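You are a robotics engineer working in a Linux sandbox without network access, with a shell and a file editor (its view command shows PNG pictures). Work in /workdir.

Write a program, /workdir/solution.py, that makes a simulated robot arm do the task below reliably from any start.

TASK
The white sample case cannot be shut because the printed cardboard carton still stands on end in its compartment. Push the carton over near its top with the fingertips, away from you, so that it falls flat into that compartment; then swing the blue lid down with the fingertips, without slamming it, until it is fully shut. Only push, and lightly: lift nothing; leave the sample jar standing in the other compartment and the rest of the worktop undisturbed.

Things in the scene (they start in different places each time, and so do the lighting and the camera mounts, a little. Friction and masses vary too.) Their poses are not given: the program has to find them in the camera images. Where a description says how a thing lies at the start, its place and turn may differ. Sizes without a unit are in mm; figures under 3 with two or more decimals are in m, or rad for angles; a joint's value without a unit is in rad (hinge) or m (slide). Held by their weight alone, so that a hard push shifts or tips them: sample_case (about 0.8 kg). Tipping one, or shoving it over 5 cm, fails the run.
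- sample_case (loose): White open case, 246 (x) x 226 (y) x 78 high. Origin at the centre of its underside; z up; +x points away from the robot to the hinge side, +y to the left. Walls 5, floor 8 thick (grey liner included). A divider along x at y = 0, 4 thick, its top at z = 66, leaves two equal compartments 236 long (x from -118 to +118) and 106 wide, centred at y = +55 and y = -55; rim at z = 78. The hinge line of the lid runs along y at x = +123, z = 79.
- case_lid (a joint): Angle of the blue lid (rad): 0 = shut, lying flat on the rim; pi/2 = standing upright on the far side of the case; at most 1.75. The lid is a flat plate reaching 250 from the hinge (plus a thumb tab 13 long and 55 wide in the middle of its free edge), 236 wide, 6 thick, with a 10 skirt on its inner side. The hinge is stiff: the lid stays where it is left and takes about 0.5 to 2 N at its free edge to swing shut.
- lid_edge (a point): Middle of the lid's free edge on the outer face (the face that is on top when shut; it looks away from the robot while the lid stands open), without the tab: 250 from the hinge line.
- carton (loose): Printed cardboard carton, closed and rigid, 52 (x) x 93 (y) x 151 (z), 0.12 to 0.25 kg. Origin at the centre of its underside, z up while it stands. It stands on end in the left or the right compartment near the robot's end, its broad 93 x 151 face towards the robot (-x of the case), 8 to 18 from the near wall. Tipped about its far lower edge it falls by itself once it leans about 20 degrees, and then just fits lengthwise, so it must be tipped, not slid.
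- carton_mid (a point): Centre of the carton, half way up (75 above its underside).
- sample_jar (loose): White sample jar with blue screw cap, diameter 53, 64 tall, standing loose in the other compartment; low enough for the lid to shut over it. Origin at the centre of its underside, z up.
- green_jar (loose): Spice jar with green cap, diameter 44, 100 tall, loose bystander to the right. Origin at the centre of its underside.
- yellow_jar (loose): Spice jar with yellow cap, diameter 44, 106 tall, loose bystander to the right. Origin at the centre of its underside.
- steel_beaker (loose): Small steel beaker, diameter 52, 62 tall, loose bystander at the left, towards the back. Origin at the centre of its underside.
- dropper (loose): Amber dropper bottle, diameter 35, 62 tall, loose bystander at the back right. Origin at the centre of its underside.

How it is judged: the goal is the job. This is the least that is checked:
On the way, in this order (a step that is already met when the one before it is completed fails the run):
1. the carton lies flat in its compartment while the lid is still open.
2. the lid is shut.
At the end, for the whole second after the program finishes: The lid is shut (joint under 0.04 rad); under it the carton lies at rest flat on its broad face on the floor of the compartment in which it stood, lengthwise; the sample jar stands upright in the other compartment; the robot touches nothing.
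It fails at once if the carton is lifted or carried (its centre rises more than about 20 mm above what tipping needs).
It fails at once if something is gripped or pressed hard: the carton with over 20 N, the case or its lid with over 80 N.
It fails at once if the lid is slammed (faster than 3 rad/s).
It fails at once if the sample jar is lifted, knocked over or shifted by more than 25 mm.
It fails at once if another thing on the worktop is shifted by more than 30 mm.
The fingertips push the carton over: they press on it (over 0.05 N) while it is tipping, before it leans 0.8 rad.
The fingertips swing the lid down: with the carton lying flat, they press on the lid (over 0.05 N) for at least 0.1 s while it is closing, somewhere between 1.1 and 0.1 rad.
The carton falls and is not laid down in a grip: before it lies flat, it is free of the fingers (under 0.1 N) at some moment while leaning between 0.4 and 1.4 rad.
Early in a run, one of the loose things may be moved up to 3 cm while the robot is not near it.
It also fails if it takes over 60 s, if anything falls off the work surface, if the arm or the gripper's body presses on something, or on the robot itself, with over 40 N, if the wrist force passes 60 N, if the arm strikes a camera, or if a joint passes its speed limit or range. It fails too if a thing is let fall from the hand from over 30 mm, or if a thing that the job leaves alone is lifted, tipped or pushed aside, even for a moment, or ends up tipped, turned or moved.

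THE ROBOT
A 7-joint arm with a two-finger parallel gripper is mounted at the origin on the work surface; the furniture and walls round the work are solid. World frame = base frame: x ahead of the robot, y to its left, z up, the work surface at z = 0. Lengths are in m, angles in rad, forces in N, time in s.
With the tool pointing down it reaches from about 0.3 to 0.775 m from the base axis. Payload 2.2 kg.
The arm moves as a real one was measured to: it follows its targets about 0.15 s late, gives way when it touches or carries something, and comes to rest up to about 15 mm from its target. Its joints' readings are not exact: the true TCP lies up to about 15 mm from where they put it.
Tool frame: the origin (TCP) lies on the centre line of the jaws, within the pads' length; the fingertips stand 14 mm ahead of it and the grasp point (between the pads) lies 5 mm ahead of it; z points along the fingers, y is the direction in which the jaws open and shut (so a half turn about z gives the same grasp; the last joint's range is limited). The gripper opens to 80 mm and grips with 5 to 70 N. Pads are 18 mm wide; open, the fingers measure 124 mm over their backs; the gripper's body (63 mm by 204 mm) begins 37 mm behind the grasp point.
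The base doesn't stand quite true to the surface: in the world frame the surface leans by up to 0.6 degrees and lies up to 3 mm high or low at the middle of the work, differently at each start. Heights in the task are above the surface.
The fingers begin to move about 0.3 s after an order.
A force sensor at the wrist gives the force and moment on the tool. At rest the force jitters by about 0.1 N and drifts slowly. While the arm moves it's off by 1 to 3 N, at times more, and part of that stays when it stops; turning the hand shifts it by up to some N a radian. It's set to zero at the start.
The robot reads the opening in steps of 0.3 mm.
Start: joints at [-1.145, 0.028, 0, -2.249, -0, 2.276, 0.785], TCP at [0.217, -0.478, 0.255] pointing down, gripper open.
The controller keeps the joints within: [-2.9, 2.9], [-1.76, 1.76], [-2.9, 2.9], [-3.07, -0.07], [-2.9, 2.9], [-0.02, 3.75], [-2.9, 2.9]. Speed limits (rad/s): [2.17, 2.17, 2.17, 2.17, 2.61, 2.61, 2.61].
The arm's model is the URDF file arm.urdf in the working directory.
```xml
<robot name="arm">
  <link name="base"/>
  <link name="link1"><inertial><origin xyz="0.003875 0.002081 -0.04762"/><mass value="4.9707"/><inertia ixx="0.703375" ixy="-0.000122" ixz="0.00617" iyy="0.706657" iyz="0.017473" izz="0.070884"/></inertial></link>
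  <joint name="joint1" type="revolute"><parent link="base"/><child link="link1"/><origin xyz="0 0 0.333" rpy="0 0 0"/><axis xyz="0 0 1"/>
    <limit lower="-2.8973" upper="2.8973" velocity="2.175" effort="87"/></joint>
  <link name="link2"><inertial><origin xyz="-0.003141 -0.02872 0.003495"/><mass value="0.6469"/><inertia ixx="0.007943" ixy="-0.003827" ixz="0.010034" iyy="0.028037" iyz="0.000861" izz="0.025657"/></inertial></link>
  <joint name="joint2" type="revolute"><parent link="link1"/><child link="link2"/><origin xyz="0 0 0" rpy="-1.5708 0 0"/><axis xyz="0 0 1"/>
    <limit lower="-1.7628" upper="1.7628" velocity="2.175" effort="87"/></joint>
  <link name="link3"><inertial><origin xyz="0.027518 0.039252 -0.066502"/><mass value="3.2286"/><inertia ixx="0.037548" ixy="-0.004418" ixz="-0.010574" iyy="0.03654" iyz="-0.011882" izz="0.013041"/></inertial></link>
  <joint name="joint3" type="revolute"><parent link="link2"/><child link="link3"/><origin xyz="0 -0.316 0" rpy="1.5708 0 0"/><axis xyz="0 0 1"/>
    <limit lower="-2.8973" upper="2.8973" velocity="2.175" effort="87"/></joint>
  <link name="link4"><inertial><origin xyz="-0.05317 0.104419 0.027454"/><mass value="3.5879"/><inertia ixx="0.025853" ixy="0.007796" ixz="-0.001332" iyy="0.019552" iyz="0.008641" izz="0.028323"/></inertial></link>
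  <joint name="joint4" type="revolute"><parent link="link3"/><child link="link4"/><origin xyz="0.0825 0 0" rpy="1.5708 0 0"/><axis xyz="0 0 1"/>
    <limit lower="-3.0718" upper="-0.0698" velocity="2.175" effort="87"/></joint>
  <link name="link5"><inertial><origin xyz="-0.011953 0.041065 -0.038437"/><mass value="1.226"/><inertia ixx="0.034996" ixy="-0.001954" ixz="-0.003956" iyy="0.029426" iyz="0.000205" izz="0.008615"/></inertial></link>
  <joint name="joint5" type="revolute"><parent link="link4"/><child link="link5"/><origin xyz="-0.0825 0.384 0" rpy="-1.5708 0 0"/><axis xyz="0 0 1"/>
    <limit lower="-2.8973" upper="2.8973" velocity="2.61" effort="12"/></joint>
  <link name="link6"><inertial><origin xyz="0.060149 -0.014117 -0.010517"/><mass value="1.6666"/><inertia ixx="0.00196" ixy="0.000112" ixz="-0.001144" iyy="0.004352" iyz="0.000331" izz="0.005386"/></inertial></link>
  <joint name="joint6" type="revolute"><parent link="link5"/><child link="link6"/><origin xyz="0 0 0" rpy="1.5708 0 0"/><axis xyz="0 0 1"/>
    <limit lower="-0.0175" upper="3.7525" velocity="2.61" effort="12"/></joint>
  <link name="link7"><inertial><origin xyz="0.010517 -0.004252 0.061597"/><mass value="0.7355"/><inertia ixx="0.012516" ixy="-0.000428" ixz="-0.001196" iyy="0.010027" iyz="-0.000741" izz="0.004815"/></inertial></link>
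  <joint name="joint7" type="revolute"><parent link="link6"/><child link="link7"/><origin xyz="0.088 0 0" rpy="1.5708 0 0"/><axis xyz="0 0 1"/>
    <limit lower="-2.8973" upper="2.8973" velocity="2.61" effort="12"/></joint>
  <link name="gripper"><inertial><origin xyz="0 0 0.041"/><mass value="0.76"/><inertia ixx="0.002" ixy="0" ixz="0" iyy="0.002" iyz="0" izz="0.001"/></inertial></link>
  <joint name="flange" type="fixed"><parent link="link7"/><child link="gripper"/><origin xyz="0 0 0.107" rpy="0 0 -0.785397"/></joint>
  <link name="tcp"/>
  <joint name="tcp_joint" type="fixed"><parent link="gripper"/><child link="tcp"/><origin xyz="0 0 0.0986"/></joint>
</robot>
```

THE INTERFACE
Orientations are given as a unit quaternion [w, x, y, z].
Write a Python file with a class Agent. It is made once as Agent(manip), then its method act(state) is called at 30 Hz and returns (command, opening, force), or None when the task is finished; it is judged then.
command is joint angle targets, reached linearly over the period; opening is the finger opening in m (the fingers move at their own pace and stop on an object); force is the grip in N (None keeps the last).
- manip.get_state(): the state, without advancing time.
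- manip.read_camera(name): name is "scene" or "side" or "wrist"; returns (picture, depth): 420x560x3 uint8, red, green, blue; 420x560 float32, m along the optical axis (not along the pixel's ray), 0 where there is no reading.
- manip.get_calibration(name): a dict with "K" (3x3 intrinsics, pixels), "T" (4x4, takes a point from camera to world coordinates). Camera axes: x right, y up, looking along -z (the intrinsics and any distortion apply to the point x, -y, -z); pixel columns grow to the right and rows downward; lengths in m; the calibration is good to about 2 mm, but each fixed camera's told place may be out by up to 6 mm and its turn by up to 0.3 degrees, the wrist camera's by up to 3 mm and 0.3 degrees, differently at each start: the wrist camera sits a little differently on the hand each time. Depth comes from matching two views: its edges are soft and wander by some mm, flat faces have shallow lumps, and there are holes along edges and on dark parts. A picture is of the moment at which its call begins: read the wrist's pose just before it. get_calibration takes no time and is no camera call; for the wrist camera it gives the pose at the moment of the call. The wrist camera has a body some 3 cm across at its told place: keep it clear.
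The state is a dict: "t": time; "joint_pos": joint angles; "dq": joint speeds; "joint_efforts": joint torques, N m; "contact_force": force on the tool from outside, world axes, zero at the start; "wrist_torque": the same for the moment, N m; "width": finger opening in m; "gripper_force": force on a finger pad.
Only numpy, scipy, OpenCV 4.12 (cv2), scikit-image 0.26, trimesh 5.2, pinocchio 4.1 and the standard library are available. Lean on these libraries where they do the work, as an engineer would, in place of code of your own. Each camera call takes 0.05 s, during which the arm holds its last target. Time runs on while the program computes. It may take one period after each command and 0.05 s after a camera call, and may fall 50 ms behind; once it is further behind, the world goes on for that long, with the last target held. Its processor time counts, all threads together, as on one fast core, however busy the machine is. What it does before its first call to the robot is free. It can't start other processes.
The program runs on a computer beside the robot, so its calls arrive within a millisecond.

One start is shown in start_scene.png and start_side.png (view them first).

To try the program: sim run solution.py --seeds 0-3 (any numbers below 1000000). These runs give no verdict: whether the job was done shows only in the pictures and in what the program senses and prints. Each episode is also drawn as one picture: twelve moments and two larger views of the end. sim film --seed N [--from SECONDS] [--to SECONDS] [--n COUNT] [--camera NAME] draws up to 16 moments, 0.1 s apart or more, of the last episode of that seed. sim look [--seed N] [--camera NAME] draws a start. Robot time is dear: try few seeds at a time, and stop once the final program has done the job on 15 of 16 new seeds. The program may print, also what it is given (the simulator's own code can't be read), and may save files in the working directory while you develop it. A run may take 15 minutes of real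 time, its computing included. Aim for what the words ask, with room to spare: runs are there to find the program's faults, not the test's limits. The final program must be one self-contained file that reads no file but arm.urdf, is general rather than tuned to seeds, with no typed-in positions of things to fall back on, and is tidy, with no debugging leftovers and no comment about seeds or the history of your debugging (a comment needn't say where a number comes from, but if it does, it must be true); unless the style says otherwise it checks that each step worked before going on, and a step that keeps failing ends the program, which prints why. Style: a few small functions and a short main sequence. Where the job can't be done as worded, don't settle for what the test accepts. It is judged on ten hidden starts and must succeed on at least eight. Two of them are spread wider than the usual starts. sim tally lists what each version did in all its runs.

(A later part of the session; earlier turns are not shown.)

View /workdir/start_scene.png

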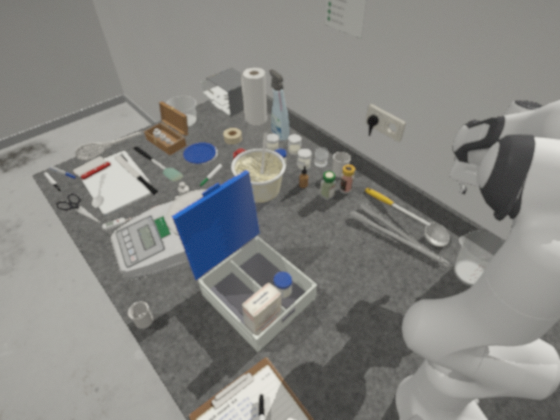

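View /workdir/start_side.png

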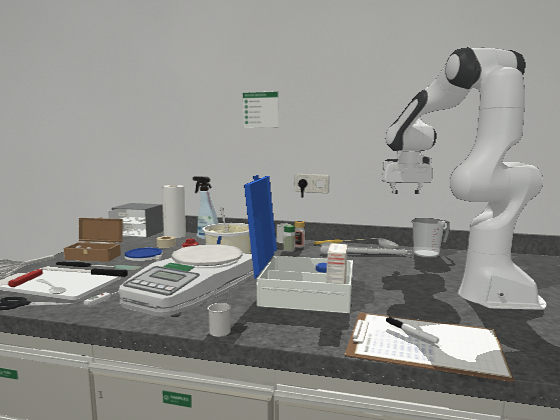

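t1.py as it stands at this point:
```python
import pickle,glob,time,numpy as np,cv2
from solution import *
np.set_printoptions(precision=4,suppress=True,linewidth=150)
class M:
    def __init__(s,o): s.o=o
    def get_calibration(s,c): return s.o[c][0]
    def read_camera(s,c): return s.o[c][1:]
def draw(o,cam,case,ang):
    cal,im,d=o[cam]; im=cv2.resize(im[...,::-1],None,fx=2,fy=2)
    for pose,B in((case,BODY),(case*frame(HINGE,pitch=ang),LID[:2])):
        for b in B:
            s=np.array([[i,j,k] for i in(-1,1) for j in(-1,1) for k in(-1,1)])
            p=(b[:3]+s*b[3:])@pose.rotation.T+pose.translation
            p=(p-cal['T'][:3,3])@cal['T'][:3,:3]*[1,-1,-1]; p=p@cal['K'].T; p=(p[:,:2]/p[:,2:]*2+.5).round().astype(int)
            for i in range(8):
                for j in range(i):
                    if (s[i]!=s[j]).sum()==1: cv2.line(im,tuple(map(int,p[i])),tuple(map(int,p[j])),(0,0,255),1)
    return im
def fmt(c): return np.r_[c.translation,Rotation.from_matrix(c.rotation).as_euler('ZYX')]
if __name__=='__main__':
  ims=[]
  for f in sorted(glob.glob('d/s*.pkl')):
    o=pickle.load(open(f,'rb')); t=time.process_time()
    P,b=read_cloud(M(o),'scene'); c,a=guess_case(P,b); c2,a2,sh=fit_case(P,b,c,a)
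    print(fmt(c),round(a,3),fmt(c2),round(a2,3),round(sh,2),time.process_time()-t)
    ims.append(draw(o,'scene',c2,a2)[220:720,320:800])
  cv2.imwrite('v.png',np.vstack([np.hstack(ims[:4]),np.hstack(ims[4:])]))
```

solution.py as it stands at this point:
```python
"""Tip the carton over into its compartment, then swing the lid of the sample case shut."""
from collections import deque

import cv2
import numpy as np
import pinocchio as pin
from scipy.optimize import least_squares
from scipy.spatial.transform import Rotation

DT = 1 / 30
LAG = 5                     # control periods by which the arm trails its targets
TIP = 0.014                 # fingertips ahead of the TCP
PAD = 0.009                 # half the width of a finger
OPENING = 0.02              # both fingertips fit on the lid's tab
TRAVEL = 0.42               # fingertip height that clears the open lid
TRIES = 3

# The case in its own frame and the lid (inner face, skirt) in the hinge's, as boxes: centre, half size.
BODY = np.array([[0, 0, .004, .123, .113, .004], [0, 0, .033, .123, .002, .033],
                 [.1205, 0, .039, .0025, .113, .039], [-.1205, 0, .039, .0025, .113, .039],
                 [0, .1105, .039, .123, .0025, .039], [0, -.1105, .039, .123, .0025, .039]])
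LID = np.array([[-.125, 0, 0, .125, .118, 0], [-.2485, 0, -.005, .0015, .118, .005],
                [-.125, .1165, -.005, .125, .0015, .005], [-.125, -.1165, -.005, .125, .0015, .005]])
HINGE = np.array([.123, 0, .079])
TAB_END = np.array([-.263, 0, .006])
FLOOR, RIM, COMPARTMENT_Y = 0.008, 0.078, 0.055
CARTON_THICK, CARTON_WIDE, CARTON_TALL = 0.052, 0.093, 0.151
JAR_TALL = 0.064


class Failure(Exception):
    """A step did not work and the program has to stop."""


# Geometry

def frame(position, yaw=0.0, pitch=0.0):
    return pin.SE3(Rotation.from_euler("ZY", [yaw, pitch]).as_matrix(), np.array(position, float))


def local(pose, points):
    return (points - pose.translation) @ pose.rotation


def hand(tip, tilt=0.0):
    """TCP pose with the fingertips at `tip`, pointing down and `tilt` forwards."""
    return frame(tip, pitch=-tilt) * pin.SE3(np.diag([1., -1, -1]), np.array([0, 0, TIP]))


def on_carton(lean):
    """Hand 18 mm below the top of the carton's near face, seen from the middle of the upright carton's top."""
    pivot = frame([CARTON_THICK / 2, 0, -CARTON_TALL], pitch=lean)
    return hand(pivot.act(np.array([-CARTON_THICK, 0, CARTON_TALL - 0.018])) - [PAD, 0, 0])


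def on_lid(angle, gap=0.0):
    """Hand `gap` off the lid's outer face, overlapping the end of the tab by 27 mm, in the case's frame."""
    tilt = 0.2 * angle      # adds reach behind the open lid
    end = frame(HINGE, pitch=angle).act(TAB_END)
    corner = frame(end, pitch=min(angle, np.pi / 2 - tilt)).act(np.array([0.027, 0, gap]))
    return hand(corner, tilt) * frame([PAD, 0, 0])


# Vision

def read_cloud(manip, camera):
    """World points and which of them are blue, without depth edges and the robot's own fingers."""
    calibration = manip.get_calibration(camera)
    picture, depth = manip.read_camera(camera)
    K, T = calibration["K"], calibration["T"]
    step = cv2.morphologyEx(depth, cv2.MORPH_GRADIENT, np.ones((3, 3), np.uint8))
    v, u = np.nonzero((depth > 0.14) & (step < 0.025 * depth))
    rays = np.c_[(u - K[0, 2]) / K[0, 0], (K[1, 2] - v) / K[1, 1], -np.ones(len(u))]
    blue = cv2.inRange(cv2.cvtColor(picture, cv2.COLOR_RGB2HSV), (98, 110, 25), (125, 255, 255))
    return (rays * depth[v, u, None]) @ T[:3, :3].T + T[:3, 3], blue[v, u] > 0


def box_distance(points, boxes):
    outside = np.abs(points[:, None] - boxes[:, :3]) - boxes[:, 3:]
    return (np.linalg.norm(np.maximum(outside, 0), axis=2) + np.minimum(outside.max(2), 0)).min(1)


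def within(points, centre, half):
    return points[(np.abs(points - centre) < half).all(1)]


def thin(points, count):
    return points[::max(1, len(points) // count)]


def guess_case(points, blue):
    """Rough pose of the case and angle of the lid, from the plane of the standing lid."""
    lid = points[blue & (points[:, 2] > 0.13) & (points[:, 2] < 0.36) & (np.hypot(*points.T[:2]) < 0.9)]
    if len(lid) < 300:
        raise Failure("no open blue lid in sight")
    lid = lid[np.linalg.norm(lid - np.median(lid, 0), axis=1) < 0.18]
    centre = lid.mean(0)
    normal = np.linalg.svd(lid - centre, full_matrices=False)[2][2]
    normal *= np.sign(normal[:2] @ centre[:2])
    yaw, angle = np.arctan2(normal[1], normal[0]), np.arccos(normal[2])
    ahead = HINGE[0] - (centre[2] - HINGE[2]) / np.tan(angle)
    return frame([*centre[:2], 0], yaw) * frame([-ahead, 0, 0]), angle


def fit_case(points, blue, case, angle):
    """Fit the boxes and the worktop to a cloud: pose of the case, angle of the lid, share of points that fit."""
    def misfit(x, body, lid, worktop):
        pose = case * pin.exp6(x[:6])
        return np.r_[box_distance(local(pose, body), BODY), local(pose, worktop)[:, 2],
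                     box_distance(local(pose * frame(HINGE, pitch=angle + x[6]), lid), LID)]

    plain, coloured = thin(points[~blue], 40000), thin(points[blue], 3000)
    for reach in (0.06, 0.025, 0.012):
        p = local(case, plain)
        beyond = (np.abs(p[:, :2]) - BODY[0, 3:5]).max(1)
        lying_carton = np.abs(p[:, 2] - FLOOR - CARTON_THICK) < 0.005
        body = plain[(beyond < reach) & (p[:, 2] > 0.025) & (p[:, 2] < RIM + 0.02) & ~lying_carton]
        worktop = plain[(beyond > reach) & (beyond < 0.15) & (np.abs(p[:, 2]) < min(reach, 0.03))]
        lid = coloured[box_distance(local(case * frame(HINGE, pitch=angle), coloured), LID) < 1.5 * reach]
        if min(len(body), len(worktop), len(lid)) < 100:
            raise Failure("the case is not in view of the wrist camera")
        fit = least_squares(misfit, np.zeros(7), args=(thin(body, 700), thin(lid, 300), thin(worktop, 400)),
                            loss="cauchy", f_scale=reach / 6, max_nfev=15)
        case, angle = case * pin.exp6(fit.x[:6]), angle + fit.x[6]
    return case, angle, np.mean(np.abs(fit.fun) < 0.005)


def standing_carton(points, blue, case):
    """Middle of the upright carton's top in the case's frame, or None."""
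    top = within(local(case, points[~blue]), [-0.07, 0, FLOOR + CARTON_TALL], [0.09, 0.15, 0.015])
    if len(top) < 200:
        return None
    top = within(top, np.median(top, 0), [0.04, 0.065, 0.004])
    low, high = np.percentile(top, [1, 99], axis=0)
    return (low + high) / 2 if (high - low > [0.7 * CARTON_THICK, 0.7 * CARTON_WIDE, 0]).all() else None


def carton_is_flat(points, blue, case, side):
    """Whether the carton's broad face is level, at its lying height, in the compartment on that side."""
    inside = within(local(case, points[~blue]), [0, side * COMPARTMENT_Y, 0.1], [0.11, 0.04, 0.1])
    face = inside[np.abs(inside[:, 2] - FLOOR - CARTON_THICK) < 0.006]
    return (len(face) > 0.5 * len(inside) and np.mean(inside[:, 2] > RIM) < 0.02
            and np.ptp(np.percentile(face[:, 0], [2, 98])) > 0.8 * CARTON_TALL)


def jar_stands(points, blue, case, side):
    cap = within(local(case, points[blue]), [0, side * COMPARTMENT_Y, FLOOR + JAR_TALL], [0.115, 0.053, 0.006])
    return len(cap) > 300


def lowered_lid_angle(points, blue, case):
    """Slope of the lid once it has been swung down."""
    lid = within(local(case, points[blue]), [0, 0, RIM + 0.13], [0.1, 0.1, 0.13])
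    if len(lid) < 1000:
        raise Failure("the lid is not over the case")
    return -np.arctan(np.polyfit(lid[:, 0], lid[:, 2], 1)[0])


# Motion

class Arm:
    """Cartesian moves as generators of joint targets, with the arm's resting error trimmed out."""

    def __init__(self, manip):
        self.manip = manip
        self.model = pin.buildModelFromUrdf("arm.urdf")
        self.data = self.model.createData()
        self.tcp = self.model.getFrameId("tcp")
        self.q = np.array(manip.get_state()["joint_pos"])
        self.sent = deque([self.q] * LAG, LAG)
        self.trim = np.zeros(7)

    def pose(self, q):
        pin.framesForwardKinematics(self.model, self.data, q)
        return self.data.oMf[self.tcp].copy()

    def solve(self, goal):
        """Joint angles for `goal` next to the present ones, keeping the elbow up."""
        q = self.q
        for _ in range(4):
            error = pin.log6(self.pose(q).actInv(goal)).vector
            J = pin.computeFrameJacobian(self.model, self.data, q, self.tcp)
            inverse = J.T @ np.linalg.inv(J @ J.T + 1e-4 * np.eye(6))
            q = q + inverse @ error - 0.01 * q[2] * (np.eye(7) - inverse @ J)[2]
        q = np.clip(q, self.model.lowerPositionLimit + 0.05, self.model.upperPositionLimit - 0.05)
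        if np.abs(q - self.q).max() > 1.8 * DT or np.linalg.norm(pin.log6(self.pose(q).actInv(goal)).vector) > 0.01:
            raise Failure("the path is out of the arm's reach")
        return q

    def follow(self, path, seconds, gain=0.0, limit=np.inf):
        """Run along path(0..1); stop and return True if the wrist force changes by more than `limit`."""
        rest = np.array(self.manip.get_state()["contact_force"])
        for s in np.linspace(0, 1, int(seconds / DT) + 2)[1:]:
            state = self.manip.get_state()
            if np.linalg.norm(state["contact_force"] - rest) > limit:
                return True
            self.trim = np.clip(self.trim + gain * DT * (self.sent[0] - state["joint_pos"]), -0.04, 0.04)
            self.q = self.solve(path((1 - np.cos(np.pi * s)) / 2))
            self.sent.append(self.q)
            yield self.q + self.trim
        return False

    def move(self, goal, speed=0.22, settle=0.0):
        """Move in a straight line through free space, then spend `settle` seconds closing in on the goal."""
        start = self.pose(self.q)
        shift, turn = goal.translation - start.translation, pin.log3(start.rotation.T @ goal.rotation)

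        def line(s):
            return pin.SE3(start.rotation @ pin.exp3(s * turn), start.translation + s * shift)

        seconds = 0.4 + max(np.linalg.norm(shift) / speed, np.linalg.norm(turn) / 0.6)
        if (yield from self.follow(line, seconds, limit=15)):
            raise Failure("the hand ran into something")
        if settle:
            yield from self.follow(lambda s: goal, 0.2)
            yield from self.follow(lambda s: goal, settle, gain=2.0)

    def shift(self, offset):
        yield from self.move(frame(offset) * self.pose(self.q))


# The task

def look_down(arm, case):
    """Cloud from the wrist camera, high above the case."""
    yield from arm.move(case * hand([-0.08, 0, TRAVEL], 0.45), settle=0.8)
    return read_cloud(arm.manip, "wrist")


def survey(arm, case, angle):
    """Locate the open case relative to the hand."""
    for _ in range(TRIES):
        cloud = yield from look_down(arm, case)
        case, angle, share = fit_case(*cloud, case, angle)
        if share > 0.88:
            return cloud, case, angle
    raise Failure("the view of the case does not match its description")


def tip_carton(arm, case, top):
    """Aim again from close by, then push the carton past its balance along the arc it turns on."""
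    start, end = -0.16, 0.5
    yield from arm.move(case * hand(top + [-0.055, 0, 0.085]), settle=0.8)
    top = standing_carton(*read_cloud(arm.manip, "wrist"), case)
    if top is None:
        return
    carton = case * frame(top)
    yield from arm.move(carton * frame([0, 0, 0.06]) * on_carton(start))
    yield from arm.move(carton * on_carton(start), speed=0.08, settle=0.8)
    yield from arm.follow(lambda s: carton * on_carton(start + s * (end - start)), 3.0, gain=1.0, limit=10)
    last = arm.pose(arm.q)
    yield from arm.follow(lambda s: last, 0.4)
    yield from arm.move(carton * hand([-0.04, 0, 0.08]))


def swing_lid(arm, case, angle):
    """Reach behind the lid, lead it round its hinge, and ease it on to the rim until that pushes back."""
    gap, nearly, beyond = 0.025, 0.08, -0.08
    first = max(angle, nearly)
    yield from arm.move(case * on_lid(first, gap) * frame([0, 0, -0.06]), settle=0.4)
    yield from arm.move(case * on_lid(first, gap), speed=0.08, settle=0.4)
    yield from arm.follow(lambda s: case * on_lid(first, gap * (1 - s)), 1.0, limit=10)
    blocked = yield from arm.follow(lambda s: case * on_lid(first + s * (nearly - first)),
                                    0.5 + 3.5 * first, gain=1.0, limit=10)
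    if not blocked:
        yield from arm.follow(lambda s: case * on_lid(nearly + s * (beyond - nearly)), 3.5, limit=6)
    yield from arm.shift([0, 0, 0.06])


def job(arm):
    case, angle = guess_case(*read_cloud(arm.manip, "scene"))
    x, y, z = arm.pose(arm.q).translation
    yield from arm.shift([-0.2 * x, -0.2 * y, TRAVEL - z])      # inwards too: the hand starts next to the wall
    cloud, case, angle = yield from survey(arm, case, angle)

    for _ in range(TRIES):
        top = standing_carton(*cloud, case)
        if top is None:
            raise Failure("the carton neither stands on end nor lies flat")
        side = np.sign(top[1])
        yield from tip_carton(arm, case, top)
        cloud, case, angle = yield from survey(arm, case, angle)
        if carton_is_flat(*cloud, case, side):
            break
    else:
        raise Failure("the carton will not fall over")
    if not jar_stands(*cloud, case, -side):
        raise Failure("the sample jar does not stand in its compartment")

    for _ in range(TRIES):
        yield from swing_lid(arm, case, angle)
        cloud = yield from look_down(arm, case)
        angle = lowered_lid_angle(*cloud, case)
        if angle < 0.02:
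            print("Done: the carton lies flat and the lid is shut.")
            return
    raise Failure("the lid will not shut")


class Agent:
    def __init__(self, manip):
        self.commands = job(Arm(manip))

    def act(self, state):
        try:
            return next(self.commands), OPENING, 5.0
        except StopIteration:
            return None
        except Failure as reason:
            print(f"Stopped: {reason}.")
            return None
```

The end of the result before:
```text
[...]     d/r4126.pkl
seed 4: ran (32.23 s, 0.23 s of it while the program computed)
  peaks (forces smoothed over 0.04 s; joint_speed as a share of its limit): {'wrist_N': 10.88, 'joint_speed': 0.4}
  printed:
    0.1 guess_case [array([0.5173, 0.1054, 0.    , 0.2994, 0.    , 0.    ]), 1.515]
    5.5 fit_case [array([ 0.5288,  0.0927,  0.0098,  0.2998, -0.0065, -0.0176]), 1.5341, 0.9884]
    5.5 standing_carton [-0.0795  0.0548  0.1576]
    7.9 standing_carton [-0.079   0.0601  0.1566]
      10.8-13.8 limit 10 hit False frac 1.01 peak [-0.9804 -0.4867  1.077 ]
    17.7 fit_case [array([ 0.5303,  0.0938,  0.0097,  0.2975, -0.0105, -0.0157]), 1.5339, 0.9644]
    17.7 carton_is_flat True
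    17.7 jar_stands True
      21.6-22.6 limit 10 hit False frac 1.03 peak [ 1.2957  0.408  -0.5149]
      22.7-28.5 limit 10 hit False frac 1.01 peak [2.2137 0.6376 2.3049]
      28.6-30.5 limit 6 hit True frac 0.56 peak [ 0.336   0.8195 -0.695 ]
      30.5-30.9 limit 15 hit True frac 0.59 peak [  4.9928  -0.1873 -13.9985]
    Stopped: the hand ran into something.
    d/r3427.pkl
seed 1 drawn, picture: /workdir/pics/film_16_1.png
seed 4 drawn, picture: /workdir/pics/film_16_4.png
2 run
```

```bash
cd /workdir; cat > t6.py <<'E'
from t1 import *
import sys
arm=Arm(type('M',(),{'get_state':lambda s:{'joint_pos':np.zeros(7)}})())
log,views=pickle.load(open(sys.argv[1],'rb'))
a,b,k=map(float,sys.argv[2:5])
for st,q in [l for l in log if a<l[0]['t']<b][::int(k)]: print(round(st['t'],2),arm.pose(st['joint_pos']).translation,(arm.pose(q).translation-arm.pose(st['joint_pos']).translation)*1e3,st['contact_force'])
E
python t6.py d/r4126.pkl 10.5 14.5 6; python t6.py d/r4126.pkl 21.5 30.6 10;  python t6.py d/r4126.pkl 30.8 32 1; sim film --seed 1 --from 10.6 --to 14.4 --n 12 --camera side; sim film --seed 1 --from 20.5 --to 31 --n 12 --camera side
```

View /workdir/pics/film_16_1.png

```text
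10.51 [ 0.41   -0.0358  0.1525] [ 1.2481  0.3211 -0.9592] [0.5802 0.9914 0.0549]
10.71 [ 0.4099 -0.0357  0.1516] [ 1.3964  0.2358 -0.5794] [0.263  1.0426 0.218 ]
10.91 [ 0.4101 -0.0358  0.1512] [ 1.6285  0.3687 -0.1764] [0.4598 1.2106 0.2307]
11.11 [ 0.4104 -0.0356  0.1512] [3.303  0.8195 0.911 ] [0.2477 1.161  0.1928]
11.31 [ 0.411  -0.0347  0.1514] [6.5256 1.0166 2.7828] [0.1272 1.2352 0.096 ]
11.51 [ 0.4138 -0.0334  0.1533] [9.3468 1.2236 3.8687] [ 0.257   0.602  -0.5444]
11.71 [ 0.4202 -0.0318  0.1575] [9.7647 1.676  2.6744] [-0.0459  0.4815 -0.197 ]
11.91 [ 0.428  -0.0298  0.1607] [9.7699 2.0707 2.4555] [-0.3075  1.3548  0.6633]
12.11 [ 0.4366 -0.0276  0.163 ] [9.6881 2.5025 2.8579] [-0.1698  1.2554 -0.2638]
12.31 [ 0.4451 -0.025   0.1659] [10.0007  2.8335  2.2815] [ 0.2433  0.9773 -0.1281]
12.51 [ 0.4541 -0.0223  0.168 ] [10.0372  3.1468  1.7895] [-0.5303  1.2497  1.1152]
12.71 [ 0.4631 -0.0194  0.1695] [9.6556 3.2783 1.2236] [-0.2536  0.5165  0.836 ]
12.91 [ 0.4718 -0.0166  0.1703] [8.8877 3.1809 0.7829] [0.6948 1.0621 0.2138]
13.11 [ 0.4797 -0.0139  0.1704] [7.7669 2.7926 0.6473] [0.088  1.762  0.3605]
13.31 [ 0.4864 -0.0116  0.17  ] [6.3093 2.3269 0.7804] [ 0.6717  1.578  -0.073 ]
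13.51 [ 0.4918 -0.0099  0.1694] [4.5911 1.8886 1.0848] [0.0847 1.164  0.1754]
13.71 [ 0.4954 -0.0087  0.1689] [2.7019 1.3725 1.5264] [ 0.0418  1.1318 -0.1746]
13.91 [ 0.4972 -0.008   0.1686] [1.0576 0.8398 1.9033] [ 0.2269  1.1037 -0.1753]
14.11 [ 0.4974 -0.0079  0.1686] [0.8409 0.6984 1.9473] [ 0.0565  1.1124 -0.0141]
14.31 [ 0.4974 -0.0078  0.1686] [-0.0536  0.29    3.093 ] [0.0974 1.1733 0.0023]
21.51 [0.686  0.116  0.3498] [6.8984 0.2958 2.766 ] [-0.2149  1.1174 -0.0104]
21.84 [0.6887 0.1158 0.3501] [5.298  0.1823 1.9129] [0.0241 1.0953 0.5771]
22.18 [0.6894 0.1153 0.3495] [-3.3016 -1.9578 -0.3071] [-0.0453  1.2445  0.288 ]
22.51 [0.6864 0.113  0.342 ] [-10.7135  -3.0994   3.3599] [0.1854 0.5866 0.4835]
22.84 [0.6776 0.1101 0.3403] [-6.1433 -1.5604  3.9102] [0.0951 1.293  0.4753]
23.18 [0.6737 0.109  0.3399] [-8.7496 -2.2617  4.8629] [0.6386 1.0992 0.2174]
23.51 [0.6658 0.1066 0.3407] [-12.2281  -3.2359   4.6222] [ 1.9737  1.2377 -0.8586]
23.84 [0.6543 0.103  0.3412] [-17.3803  -4.7715   3.9382] [1.95   1.1032 0.2285]
24.18 [0.6357 0.0972 0.3407] [-19.6956  -5.4413   2.428 ] [1.9529 1.2124 1.298 ]
24.51 [0.6131 0.0901 0.3382] [-21.4647  -6.0314   0.3972] [2.9464 0.2806 0.5506]
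24.84 [0.5874 0.0822 0.3329] [-20.7952  -6.123   -1.6426] [1.7008 0.388  0.9828]
25.18 [0.5621 0.0747 0.3245] [-20.0784  -6.541   -3.6777] [2.2958 0.5188 1.8972]
25.51 [0.5366 0.0668 0.3122] [-18.9231  -6.8138  -5.6597] [1.3926 0.783  0.7054]
25.84 [0.5117 0.059  0.2959] [-16.858   -6.9458  -7.1414] [1.5089 1.1086 2.1829]
26.18 [0.4888 0.0519 0.2762] [-14.3053  -7.0931  -8.0967] [1.1576 1.3532 0.7984]
26.51 [0.469  0.0456 0.2541] [-11.5415  -7.2688  -8.5679] [0.501  2.2906 0.2781]
26.84 [0.4521 0.0395 0.2324] [ -8.0023  -6.3895 -10.3754] [0.6032 1.5429 0.6791]
27.18 [0.4379 0.0342 0.2119] [ -2.8314  -4.857  -13.9256] [1.0233 2.1467 0.6022]
27.51 [0.4291 0.031  0.1882] [  0.329   -4.1923 -12.6044] [-0.0683  1.2628  1.6887]
27.84 [0.4248 0.0281 0.1674] [  1.4645  -2.8261 -10.9653] [-0.337   1.6071  1.3308]
28.18 [0.4226 0.0265 0.1499] [ 2.0459 -1.829  -8.5276] [-0.5754  1.567   0.9454]
28.51 [0.421  0.0258 0.1366] [ 3.1101 -1.3086 -5.5288] [0.4013 1.3196 1.5287]
28.84 [0.42   0.0255 0.1284] [ 4.4157 -1.0409 -2.5199] [-0.2384  1.3785  0.9582]
29.18 [0.4197 0.0254 0.1255] [ 5.0557 -0.9098 -0.4033] [-0.2753  1.5624  0.7784]
29.51 [0.4198 0.0254 0.1252] [ 4.896  -0.9104 -1.7721] [-0.0572  1.5697  0.848 ]
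29.84 [0.4195 0.0253 0.123 ] [ 4.9333 -0.9148 -2.6899] [0.245  1.2674 0.9578]
30.18 [0.4192 0.0253 0.1194] [ 4.984  -0.9118 -3.4648] [-0.1621  1.7533  0.8205]
30.51 [0.419  0.0252 0.1147] [ 5.0407 -0.872  -3.9516] [0.3376 1.6302 0.8202]
30.81 [0.4188 0.0252 0.1099] [ 5.0984 -0.8392 -4.1619] [-0.1043  1.1615  1.2658]
30.84 [0.4188 0.0252 0.1093] [ 5.1132 -0.8383 -4.1688] [0.0605 1.5126 1.0101]
30.88 [0.4188 0.0252 0.1088] [ 5.1159 -0.8425 -4.1752] [-0.1611  1.6399  0.83  ]
30.91 [0.4188 0.0252 0.1082] [ 5.1205 -0.8352 -4.1805] [0.2984 1.6251 0.8788]
30.94 [0.4188 0.0252 0.1077] [ 5.1338 -0.8337 -4.1799] [0.3654 1.4477 0.3146]
30.98 [0.4188 0.0252 0.1071] [ 5.1462 -0.8291 -4.1682] [0.334  1.486  0.6317]
31.01 [0.4188 0.0252 0.1065] [ 5.1561 -0.831  -4.1619] [0.1064 1.4754 0.5719]
31.04 [0.4188 0.0252 0.106 ] [ 5.1604 -0.8233 -4.1553] [-0.0693  1.6471  0.7195]
31.07 [0.4188 0.0252 0.1054] [ 5.1719 -0.8166 -4.1406] [0.4088 1.6545 0.6763]
31.11 [0.4188 0.0252 0.1049] [ 5.1734 -0.8069 -4.125 ] [0.2176 1.7982 0.5054]
31.14 [0.4189 0.0252 0.1046] [ 5.0721 -0.8099 -3.5227] [-6.4075  1.0844 12.7551]
31.18 [0.4189 0.0252 0.1046] [ 5.062  -0.8473 -2.5687] [-5.8667  1.2656 10.1478]
31.21 [0.4189 0.0252 0.1046] [ 5.0669 -0.8781 -0.9395] [-5.7355  1.4256  9.9349]
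31.24 [0.4189 0.0252 0.1046] [ 5.1038 -0.9281  1.3031] [-5.6111  1.2669  9.9854]
31.27 [0.4189 0.0252 0.1046] [ 5.1144 -0.9889  4.0797] [-5.4165  1.1209 10.02  ]
31.31 [0.4189 0.0252 0.1046] [ 5.1421 -1.0634  7.355 ] [-5.4139  1.1646  9.8837]
31.34 [0.4189 0.0252 0.1047] [ 5.1591 -1.1356 11.0009] [-5.2137  1.2232  8.2045]
31.38 [0.419  0.0252 0.1048] [ 5.1273 -1.2239 14.9204] [-4.2726  1.2311  4.9433]
31.41 [0.4191 0.0252 0.1049] [ 5.0542 -1.309  19.0707] [-0.8831  1.0731  0.4257]
31.44 [0.4198 0.0252 0.1054] [ 4.3602 -1.3493 23.0438] [-0.6771  1.2587  0.2918]
31.48 [0.4211 0.0251 0.1063] [ 3.0688 -1.3846 26.5677] [-0.0685  1.4669 -0.6086]
31.51 [0.4229 0.025  0.1078] [ 1.3521 -1.4091 29.4517] [-0.4149  1.4398 -0.5374]
picture: /workdir/pics/part_1_1.png
picture: /workdir/pics/part_2_1.png
```

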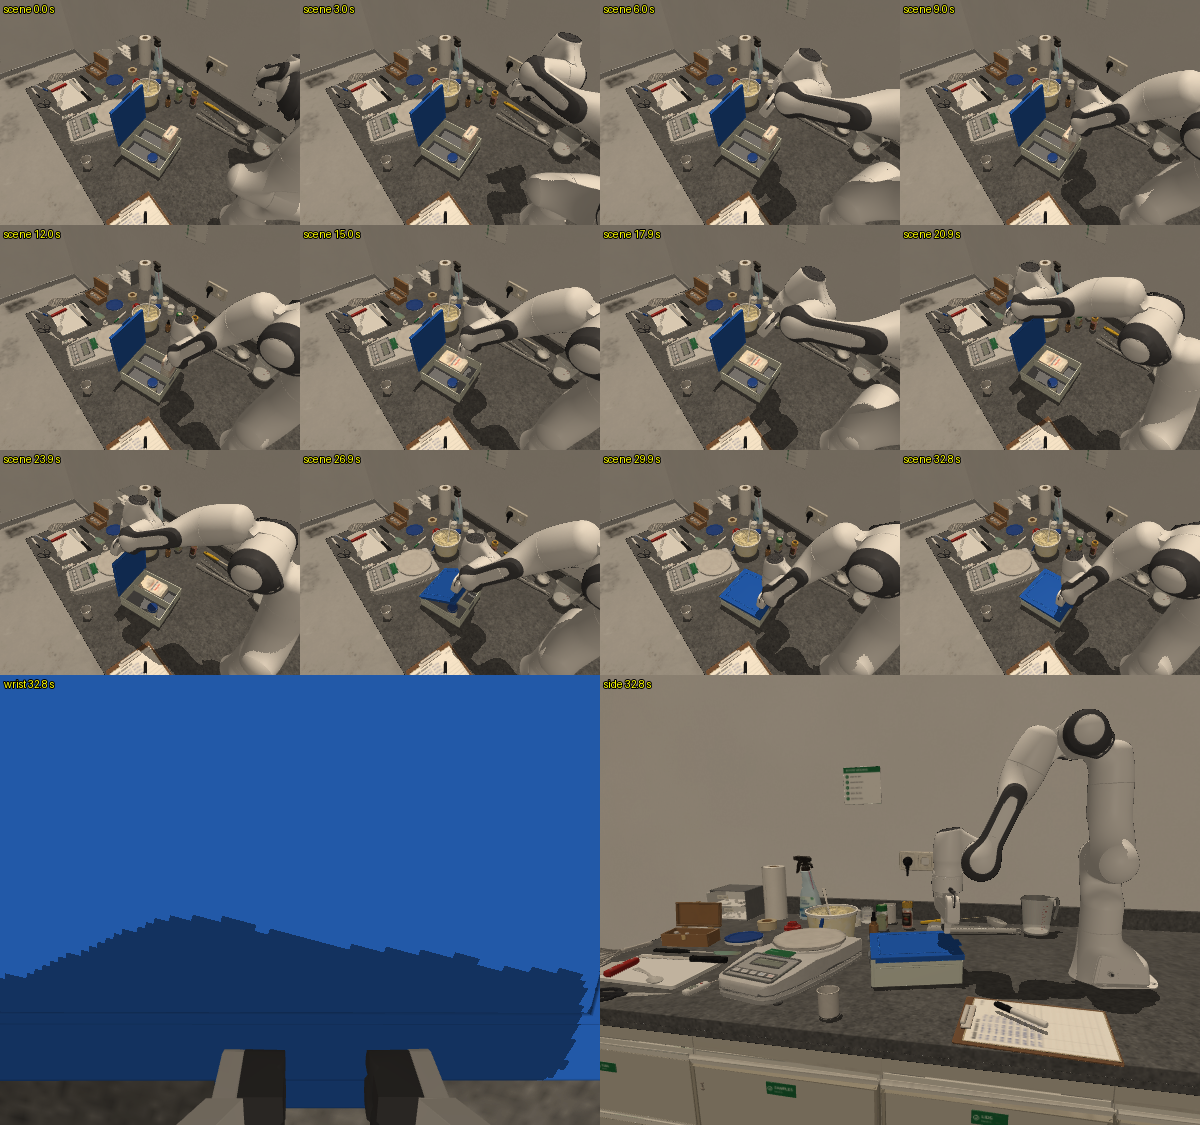

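View /workdir/pics/part_1_1.png

View /workdir/pics/part_2_1.png

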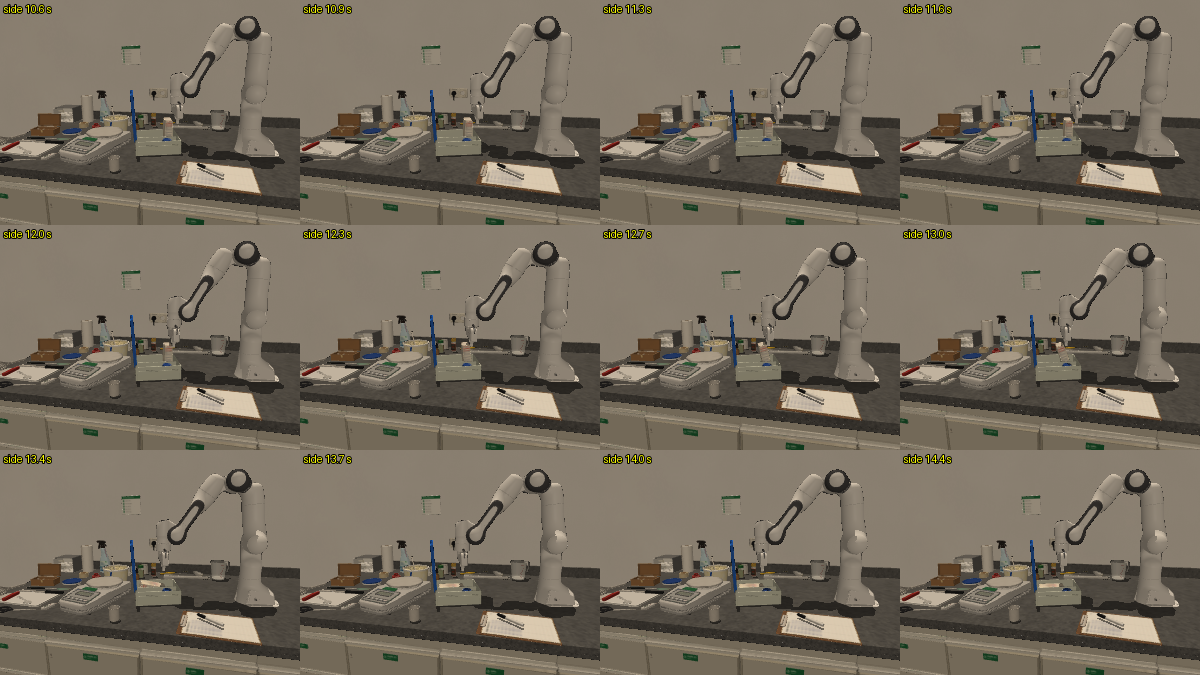

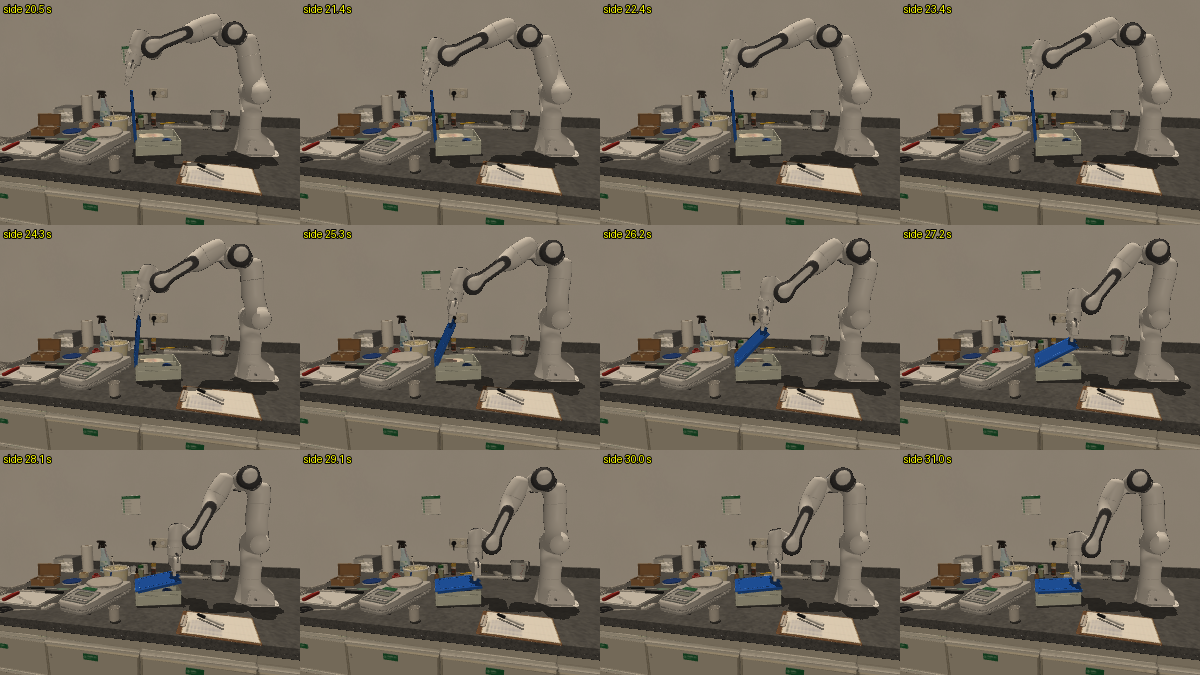

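```bash
cd /workdir; python - <<'E'
s=open('solution.py').read()
def rep(a,b):
    global s
    assert s.count(a)==1,a
    s=s.replace(a,b)
rep("def move(self, goal, speed=0.22, settle=0.0):","def move(self, goal, speed=0.22, settle=0.0, limit=15):")
rep("seconds, limit=15)):","seconds, limit=limit)):")
rep('''    def shift(self, offset):
        yield from self.move(frame(offset) * self.pose(self.q))
''','''    def back_off(self, offset):
        """Move away from something the hand may be touching; the force is expected to change."""
        yield from self.move(frame(offset) * self.pose(self.q), limit=np.inf)
''')
rep("arm.shift([0, 0, 0.06])","arm.back_off([0, 0, 0.06])")
rep("arm.shift([-0.2 * x, -0.2 * y, TRAVEL - z])      #","arm.back_off([-0.2 * x, -0.2 * y, TRAVEL - z])   #")
rep('''    last = arm.pose(arm.q)
    yield from arm.follow(lambda s: last, 0.4)
    yield from arm.move(carton * hand([-0.04, 0, 0.08]))
''','''    yield from arm.hold(0.4)
    yield from arm.back_off(case.rotation @ [-0.05, 0, 0.08])
''')
rep('''            yield from self.follow(lambda s: goal, 0.2)
            yield from self.follow(lambda s: goal, settle, gain=2.0)
''','''            yield from self.hold(0.2)
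            yield from self.hold(settle, gain=2.0)

    def hold(self, seconds, gain=0.0):
        pose = self.pose(self.q)
        yield from self.follow(lambda s: pose, seconds, gain)
''')
rep("0.025, 0.08, -0.08","0.025, 0.07, -0.07")
rep("3.5, limit=6","4.5, limit=6")
rep('''    """Locate the open case relative to the hand."""
    for _ in range(TRIES):
        cloud = yield from look_down(arm, case)
        case, angle, share = fit_case(*cloud, case, angle)
        if share > 0.88:
            return cloud, case, angle
''','''    """Locate the open case relative to the hand; it may have been moved since it was last seen."""
    cloud = yield from look_down(arm, case)
    for x, y in [(0, 0), (0, 0.035), (0, -0.035), (0.035, 0), (-0.035, 0)]:
        found, found_angle, share = fit_case(*cloud, case * frame([x, y, 0]), angle)
        if share > 0.88:
            return cloud, found, found_angle
''')
rep('''            raise Failure("the case is not in view of the wrist camera")''','''            return case, angle, 0.0''')
a=s.index('def lowered_lid_angle'); b=s.index('# Motion')
s=s[:a]+'''def lid_angle(points, blue, case):
    """Angle of the lid from its slope, whichever face is in view."""
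    lid = within(local(case, points[blue]), [0.04, 0, RIM + 0.12], [0.15, 0.1, 0.12])[:, ::2] - HINGE[::2]
    if len(lid) < 1000:
        raise Failure("the lid is not in view")
    along = np.linalg.eigh(np.cov(lid.T))[1][:, 1]
    along *= np.sign(along @ lid.mean(0))
    return np.arctan2(along[1], -along[0])


'''+s[b:]
rep("lowered_lid_angle","lid_angle")
open('solution.py','w').write(s)
E
sed -i 's/lowered_lid_angle/lid_angle/' tail.txt
cat > t7.py <<'E'
from t1 import *
rng=np.random.default_rng(0)
data=[]
for f in sorted(glob.glob('d/w*.pkl')):
    log,views,(H,a)=pickle.load(open(f,'rb')); data.append((views[0],pin.SE3(H),a))
for f in sorted(glob.glob('d/r*.pkl')):
    log,views=pickle.load(open(f,'rb')); data.append((views[1],*guess_case(*read_cloud(M(views[0]),'scene'))))
for v,c,a in data:
    cl=read_cloud(M(v),'wrist'); c2,a2,sh=fit_case(*cl,c,a); out=[]
    for th in np.arange(12)*np.pi/6:
        c0=c2*frame([.05*np.cos(th),.05*np.sin(th),rng.uniform(-.015,.015)],rng.uniform(-.1,.1))
        for n,(x,y) in enumerate([(0, 0), (0, 0.035), (0, -0.035), (0.035, 0), (-0.035, 0)]):
            c3,a3,sh=fit_case(*cl,c0*frame([x,y,0]),a)
            if sh>.88: break
        out.append((n,round(float(np.linalg.norm(c3.translation-c2.translation)*1e3),1)))
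    print(round(a2,3),round(lid_angle(*cl,c2),3),out)
E
OMP_NUM_THREADS=1 python t7.py; cat solution.py tail.txt > dev.py; sim run dev.py --seeds 10-13
```

```text
1.631 1.63 [(0, 0.0), (0, 0.1), (0, 0.1), (0, 0.0), (0, 0.1), (0, 0.1), (0, 0.1), (0, 0.1), (0, 0.1), (0, 0.1), (0, 0.1), (0, 0.1)]
1.46 1.458 [(0, 0.0), (0, 0.0), (2, 0.1), (2, 0.0), (0, 0.1), (0, 0.1), (0, 0.1), (0, 0.0), (0, 0.0), (0, 0.1), (0, 0.1), (0, 0.1)]
1.604 1.605 [(0, 0.1), (0, 0.1), (0, 0.1), (0, 0.1), (0, 0.2), (0, 0.1), (0, 0.2), (0, 0.1), (0, 0.1), (0, 0.1), (0, 0.1), (0, 0.1)]
1.534 1.53 [(0, 4.2), (0, 4.3), (0, 0.1), (0, 4.2), (0, 4.2), (0, 0.2), (0, 0.1), (0, 4.3), (0, 0.2), (0, 4.2), (0, 0.1), (0, 4.3)]
1.632 1.631 [(0, 0.2), (0, 0.0), (0, 0.1), (0, 0.0), (0, 0.0), (0, 0.1), (0, 0.0), (0, 0.0), (0, 0.0), (0, 0.1), (0, 0.1), (0, 0.1)]
seed 10: ran (35.56 s, 0.17 s of it while the program computed)
  peaks (forces smoothed over 0.04 s; joint_speed as a share of its limit): {'wrist_N': 8.29, 'joint_speed': 0.4}
  printed:
    0.1 guess_case [array([ 0.5329, -0.1093,  0.    , -0.2378,  0.    ,  0.    ]), 1.6302]
    4.8 fit_case [array([ 0.5416, -0.1221,  0.0102, -0.2325, -0.0131, -0.0114]), 1.6263, 0.995]
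    4.8 standing_carton [-0.0781 -0.0514  0.1572]
    7.2 standing_carton [-0.0799 -0.0509  0.155 ]
      10.1-13.1 limit 10 hit False frac 1.01 peak [-0.5016  0.4297 -1.219 ]
      14.4-15.7 limit 15 hit False frac 1.02 peak [ 0.7632  0.2565 -4.1219]
    16.9 fit_case [array([ 0.5426, -0.1223,  0.01  , -0.2315, -0.0143, -0.01  ]), 1.6244, 0.9772]
    16.9 carton_is_flat True
    16.9 jar_stands True
      20.9-21.9 limit 10 hit False frac 1.03 peak [ 0.3658  0.1677 -0.9491]
      22.0-28.1 limit 10 hit False frac 1.00 peak [1.9631 1.8969 2.341 ]
      28.2-30.7 limit 6 hit True frac 0.58 peak [-1.8105  0.6012  4.9959]
      31.5-33.1 limit 15 hit False frac 1.00 peak [ 1.1331  0.1317 -4.2679]
    34.3 lid_angle 0.0013
    Done: the carton lies flat and the lid is shut.
    d/r1047.pkl
seed 11: ran (35.03 s, 0.17 s of it while the program computed)
  peaks (forces smoothed over 0.04 s; joint_speed as a share of its limit): {'wrist_N': 9.46, 'joint_speed': 0.41}
  printed:
    0.1 guess_case [array([ 0.4858, -0.1034,  0.    , -0.3185,  0.    ,  0.    ]), 1.5067]
    4.7 fit_case [array([ 0.496 , -0.1166,  0.0062, -0.3169, -0.0248, -0.0192]), 1.5131, 0.9975]
    4.7 standing_carton [-0.0826  0.0552  0.1573]
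    7.1 standing_carton [-0.083   0.0615  0.1574]
      10.0-13.0 limit 10 hit False frac 1.01 peak [-1.1887 -0.08   -0.7918]
    16.8 fit_case [array([ 0.4978, -0.116 ,  0.0062, -0.3177, -0.0271, -0.0161]), 1.5117, 0.9784]
    16.8 carton_is_flat True
    16.8 jar_stands True
      20.8-21.8 limit 10 hit False frac 1.03 peak [ 0.9842 -0.1175  0.6188]
      21.8-27.6 limit 10 hit False frac 1.00 peak [3.2413 1.9697 0.0831]
      27.6-30.2 limit 6 hit True frac 0.59 peak [-0.4809  0.9765  1.1539]
    33.7 lid_angle 0.0009
    Done: the carton lies flat and the lid is shut.
    d/r58.pkl
seed 12: ran (36.06 s, 0.21 s of it while the program computed)
  peaks (forces smoothed over 0.04 s; joint_speed as a share of its limit): {'wrist_N': 6.8, 'joint_speed': 0.36}
  printed:
    0.1 guess_case [array([ 0.5314,  0.105 ,  0.    , -0.2172,  0.    ,  0.    ]), 1.4911]
    5.6 fit_case [array([ 0.5429,  0.0913,  0.0114, -0.2121, -0.0307, -0.0065]), 1.5096, 0.9908]
    5.6 standing_carton [-0.0721 -0.0525  0.1581]
    8.0 standing_carton [-0.0734 -0.0524  0.1561]
      10.9-13.9 limit 10 hit False frac 1.01 peak [-0.9519 -0.2002 -0.5453]
    17.7 fit_case [array([ 0.5438,  0.0922,  0.0113, -0.2133, -0.0311, -0.0032]), 1.5097, 0.9833]
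    17.7 carton_is_flat True
    17.7 jar_stands True
      21.6-22.6 limit 10 hit False frac 1.03 peak [ 1.0615  0.4124 -0.8817]
      22.7-28.4 limit 10 hit False frac 1.00 peak [1.5626 0.1365 2.9796]
      28.5-31.2 limit 6 hit True frac 0.61 peak [-1.1793  0.1626  3.8241]
    34.8 lid_angle 0.0002
    Done: the carton lies flat and the lid is shut.
    d/r2696.pkl
seed 13: ran (36.56 s, 0.17 s of it while the program computed)
  peaks (forces smoothed over 0.04 s; joint_speed as a share of its limit): {'wrist_N': 5.45, 'joint_speed': 0.38}
  printed:
    0.1 guess_case [array([ 0.5535,  0.1928,  0.    , -0.1596,  0.    ,  0.    ]), 1.5468]
    6.0 fit_case [array([ 0.5657,  0.1856,  0.0124, -0.1553, -0.0212, -0.0034]), 1.5531, 0.9898]
    6.0 standing_carton [-0.0713 -0.0516  0.1578]
    8.3 standing_carton [-0.0736 -0.051   0.156 ]
      11.2-14.2 limit 10 hit False frac 1.01 peak [-1.1191  0.0253  0.8427]
    18.0 fit_case [array([ 0.567 ,  0.1862,  0.0124, -0.155 , -0.0239, -0.0008]), 1.5529, 0.9766]
    18.0 carton_is_flat True
    18.0 jar_stands True
      22.0-23.0 limit 10 hit False frac 1.03 peak [ 0.728   0.452  -0.8229]
      23.0-29.0 limit 10 hit False frac 1.01 peak [ 1.4269 -0.0767  2.8314]
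      29.0-31.7 limit 6 hit True frac 0.61 peak [-0.2953  0.5922  0.0647]
    35.3 lid_angle 0.0018
    Done: the carton lies flat and the lid is shut.
    d/r2715.pkl
seed 10 drawn, picture: /workdir/pics/film_20_10.png
seed 11 drawn, picture: /workdir/pics/film_20_11.png
seed 12 drawn, picture: /workdir/pics/film_20_12.png
seed 13 drawn, picture: /workdir/pics/film_20_13.png
4 run
```

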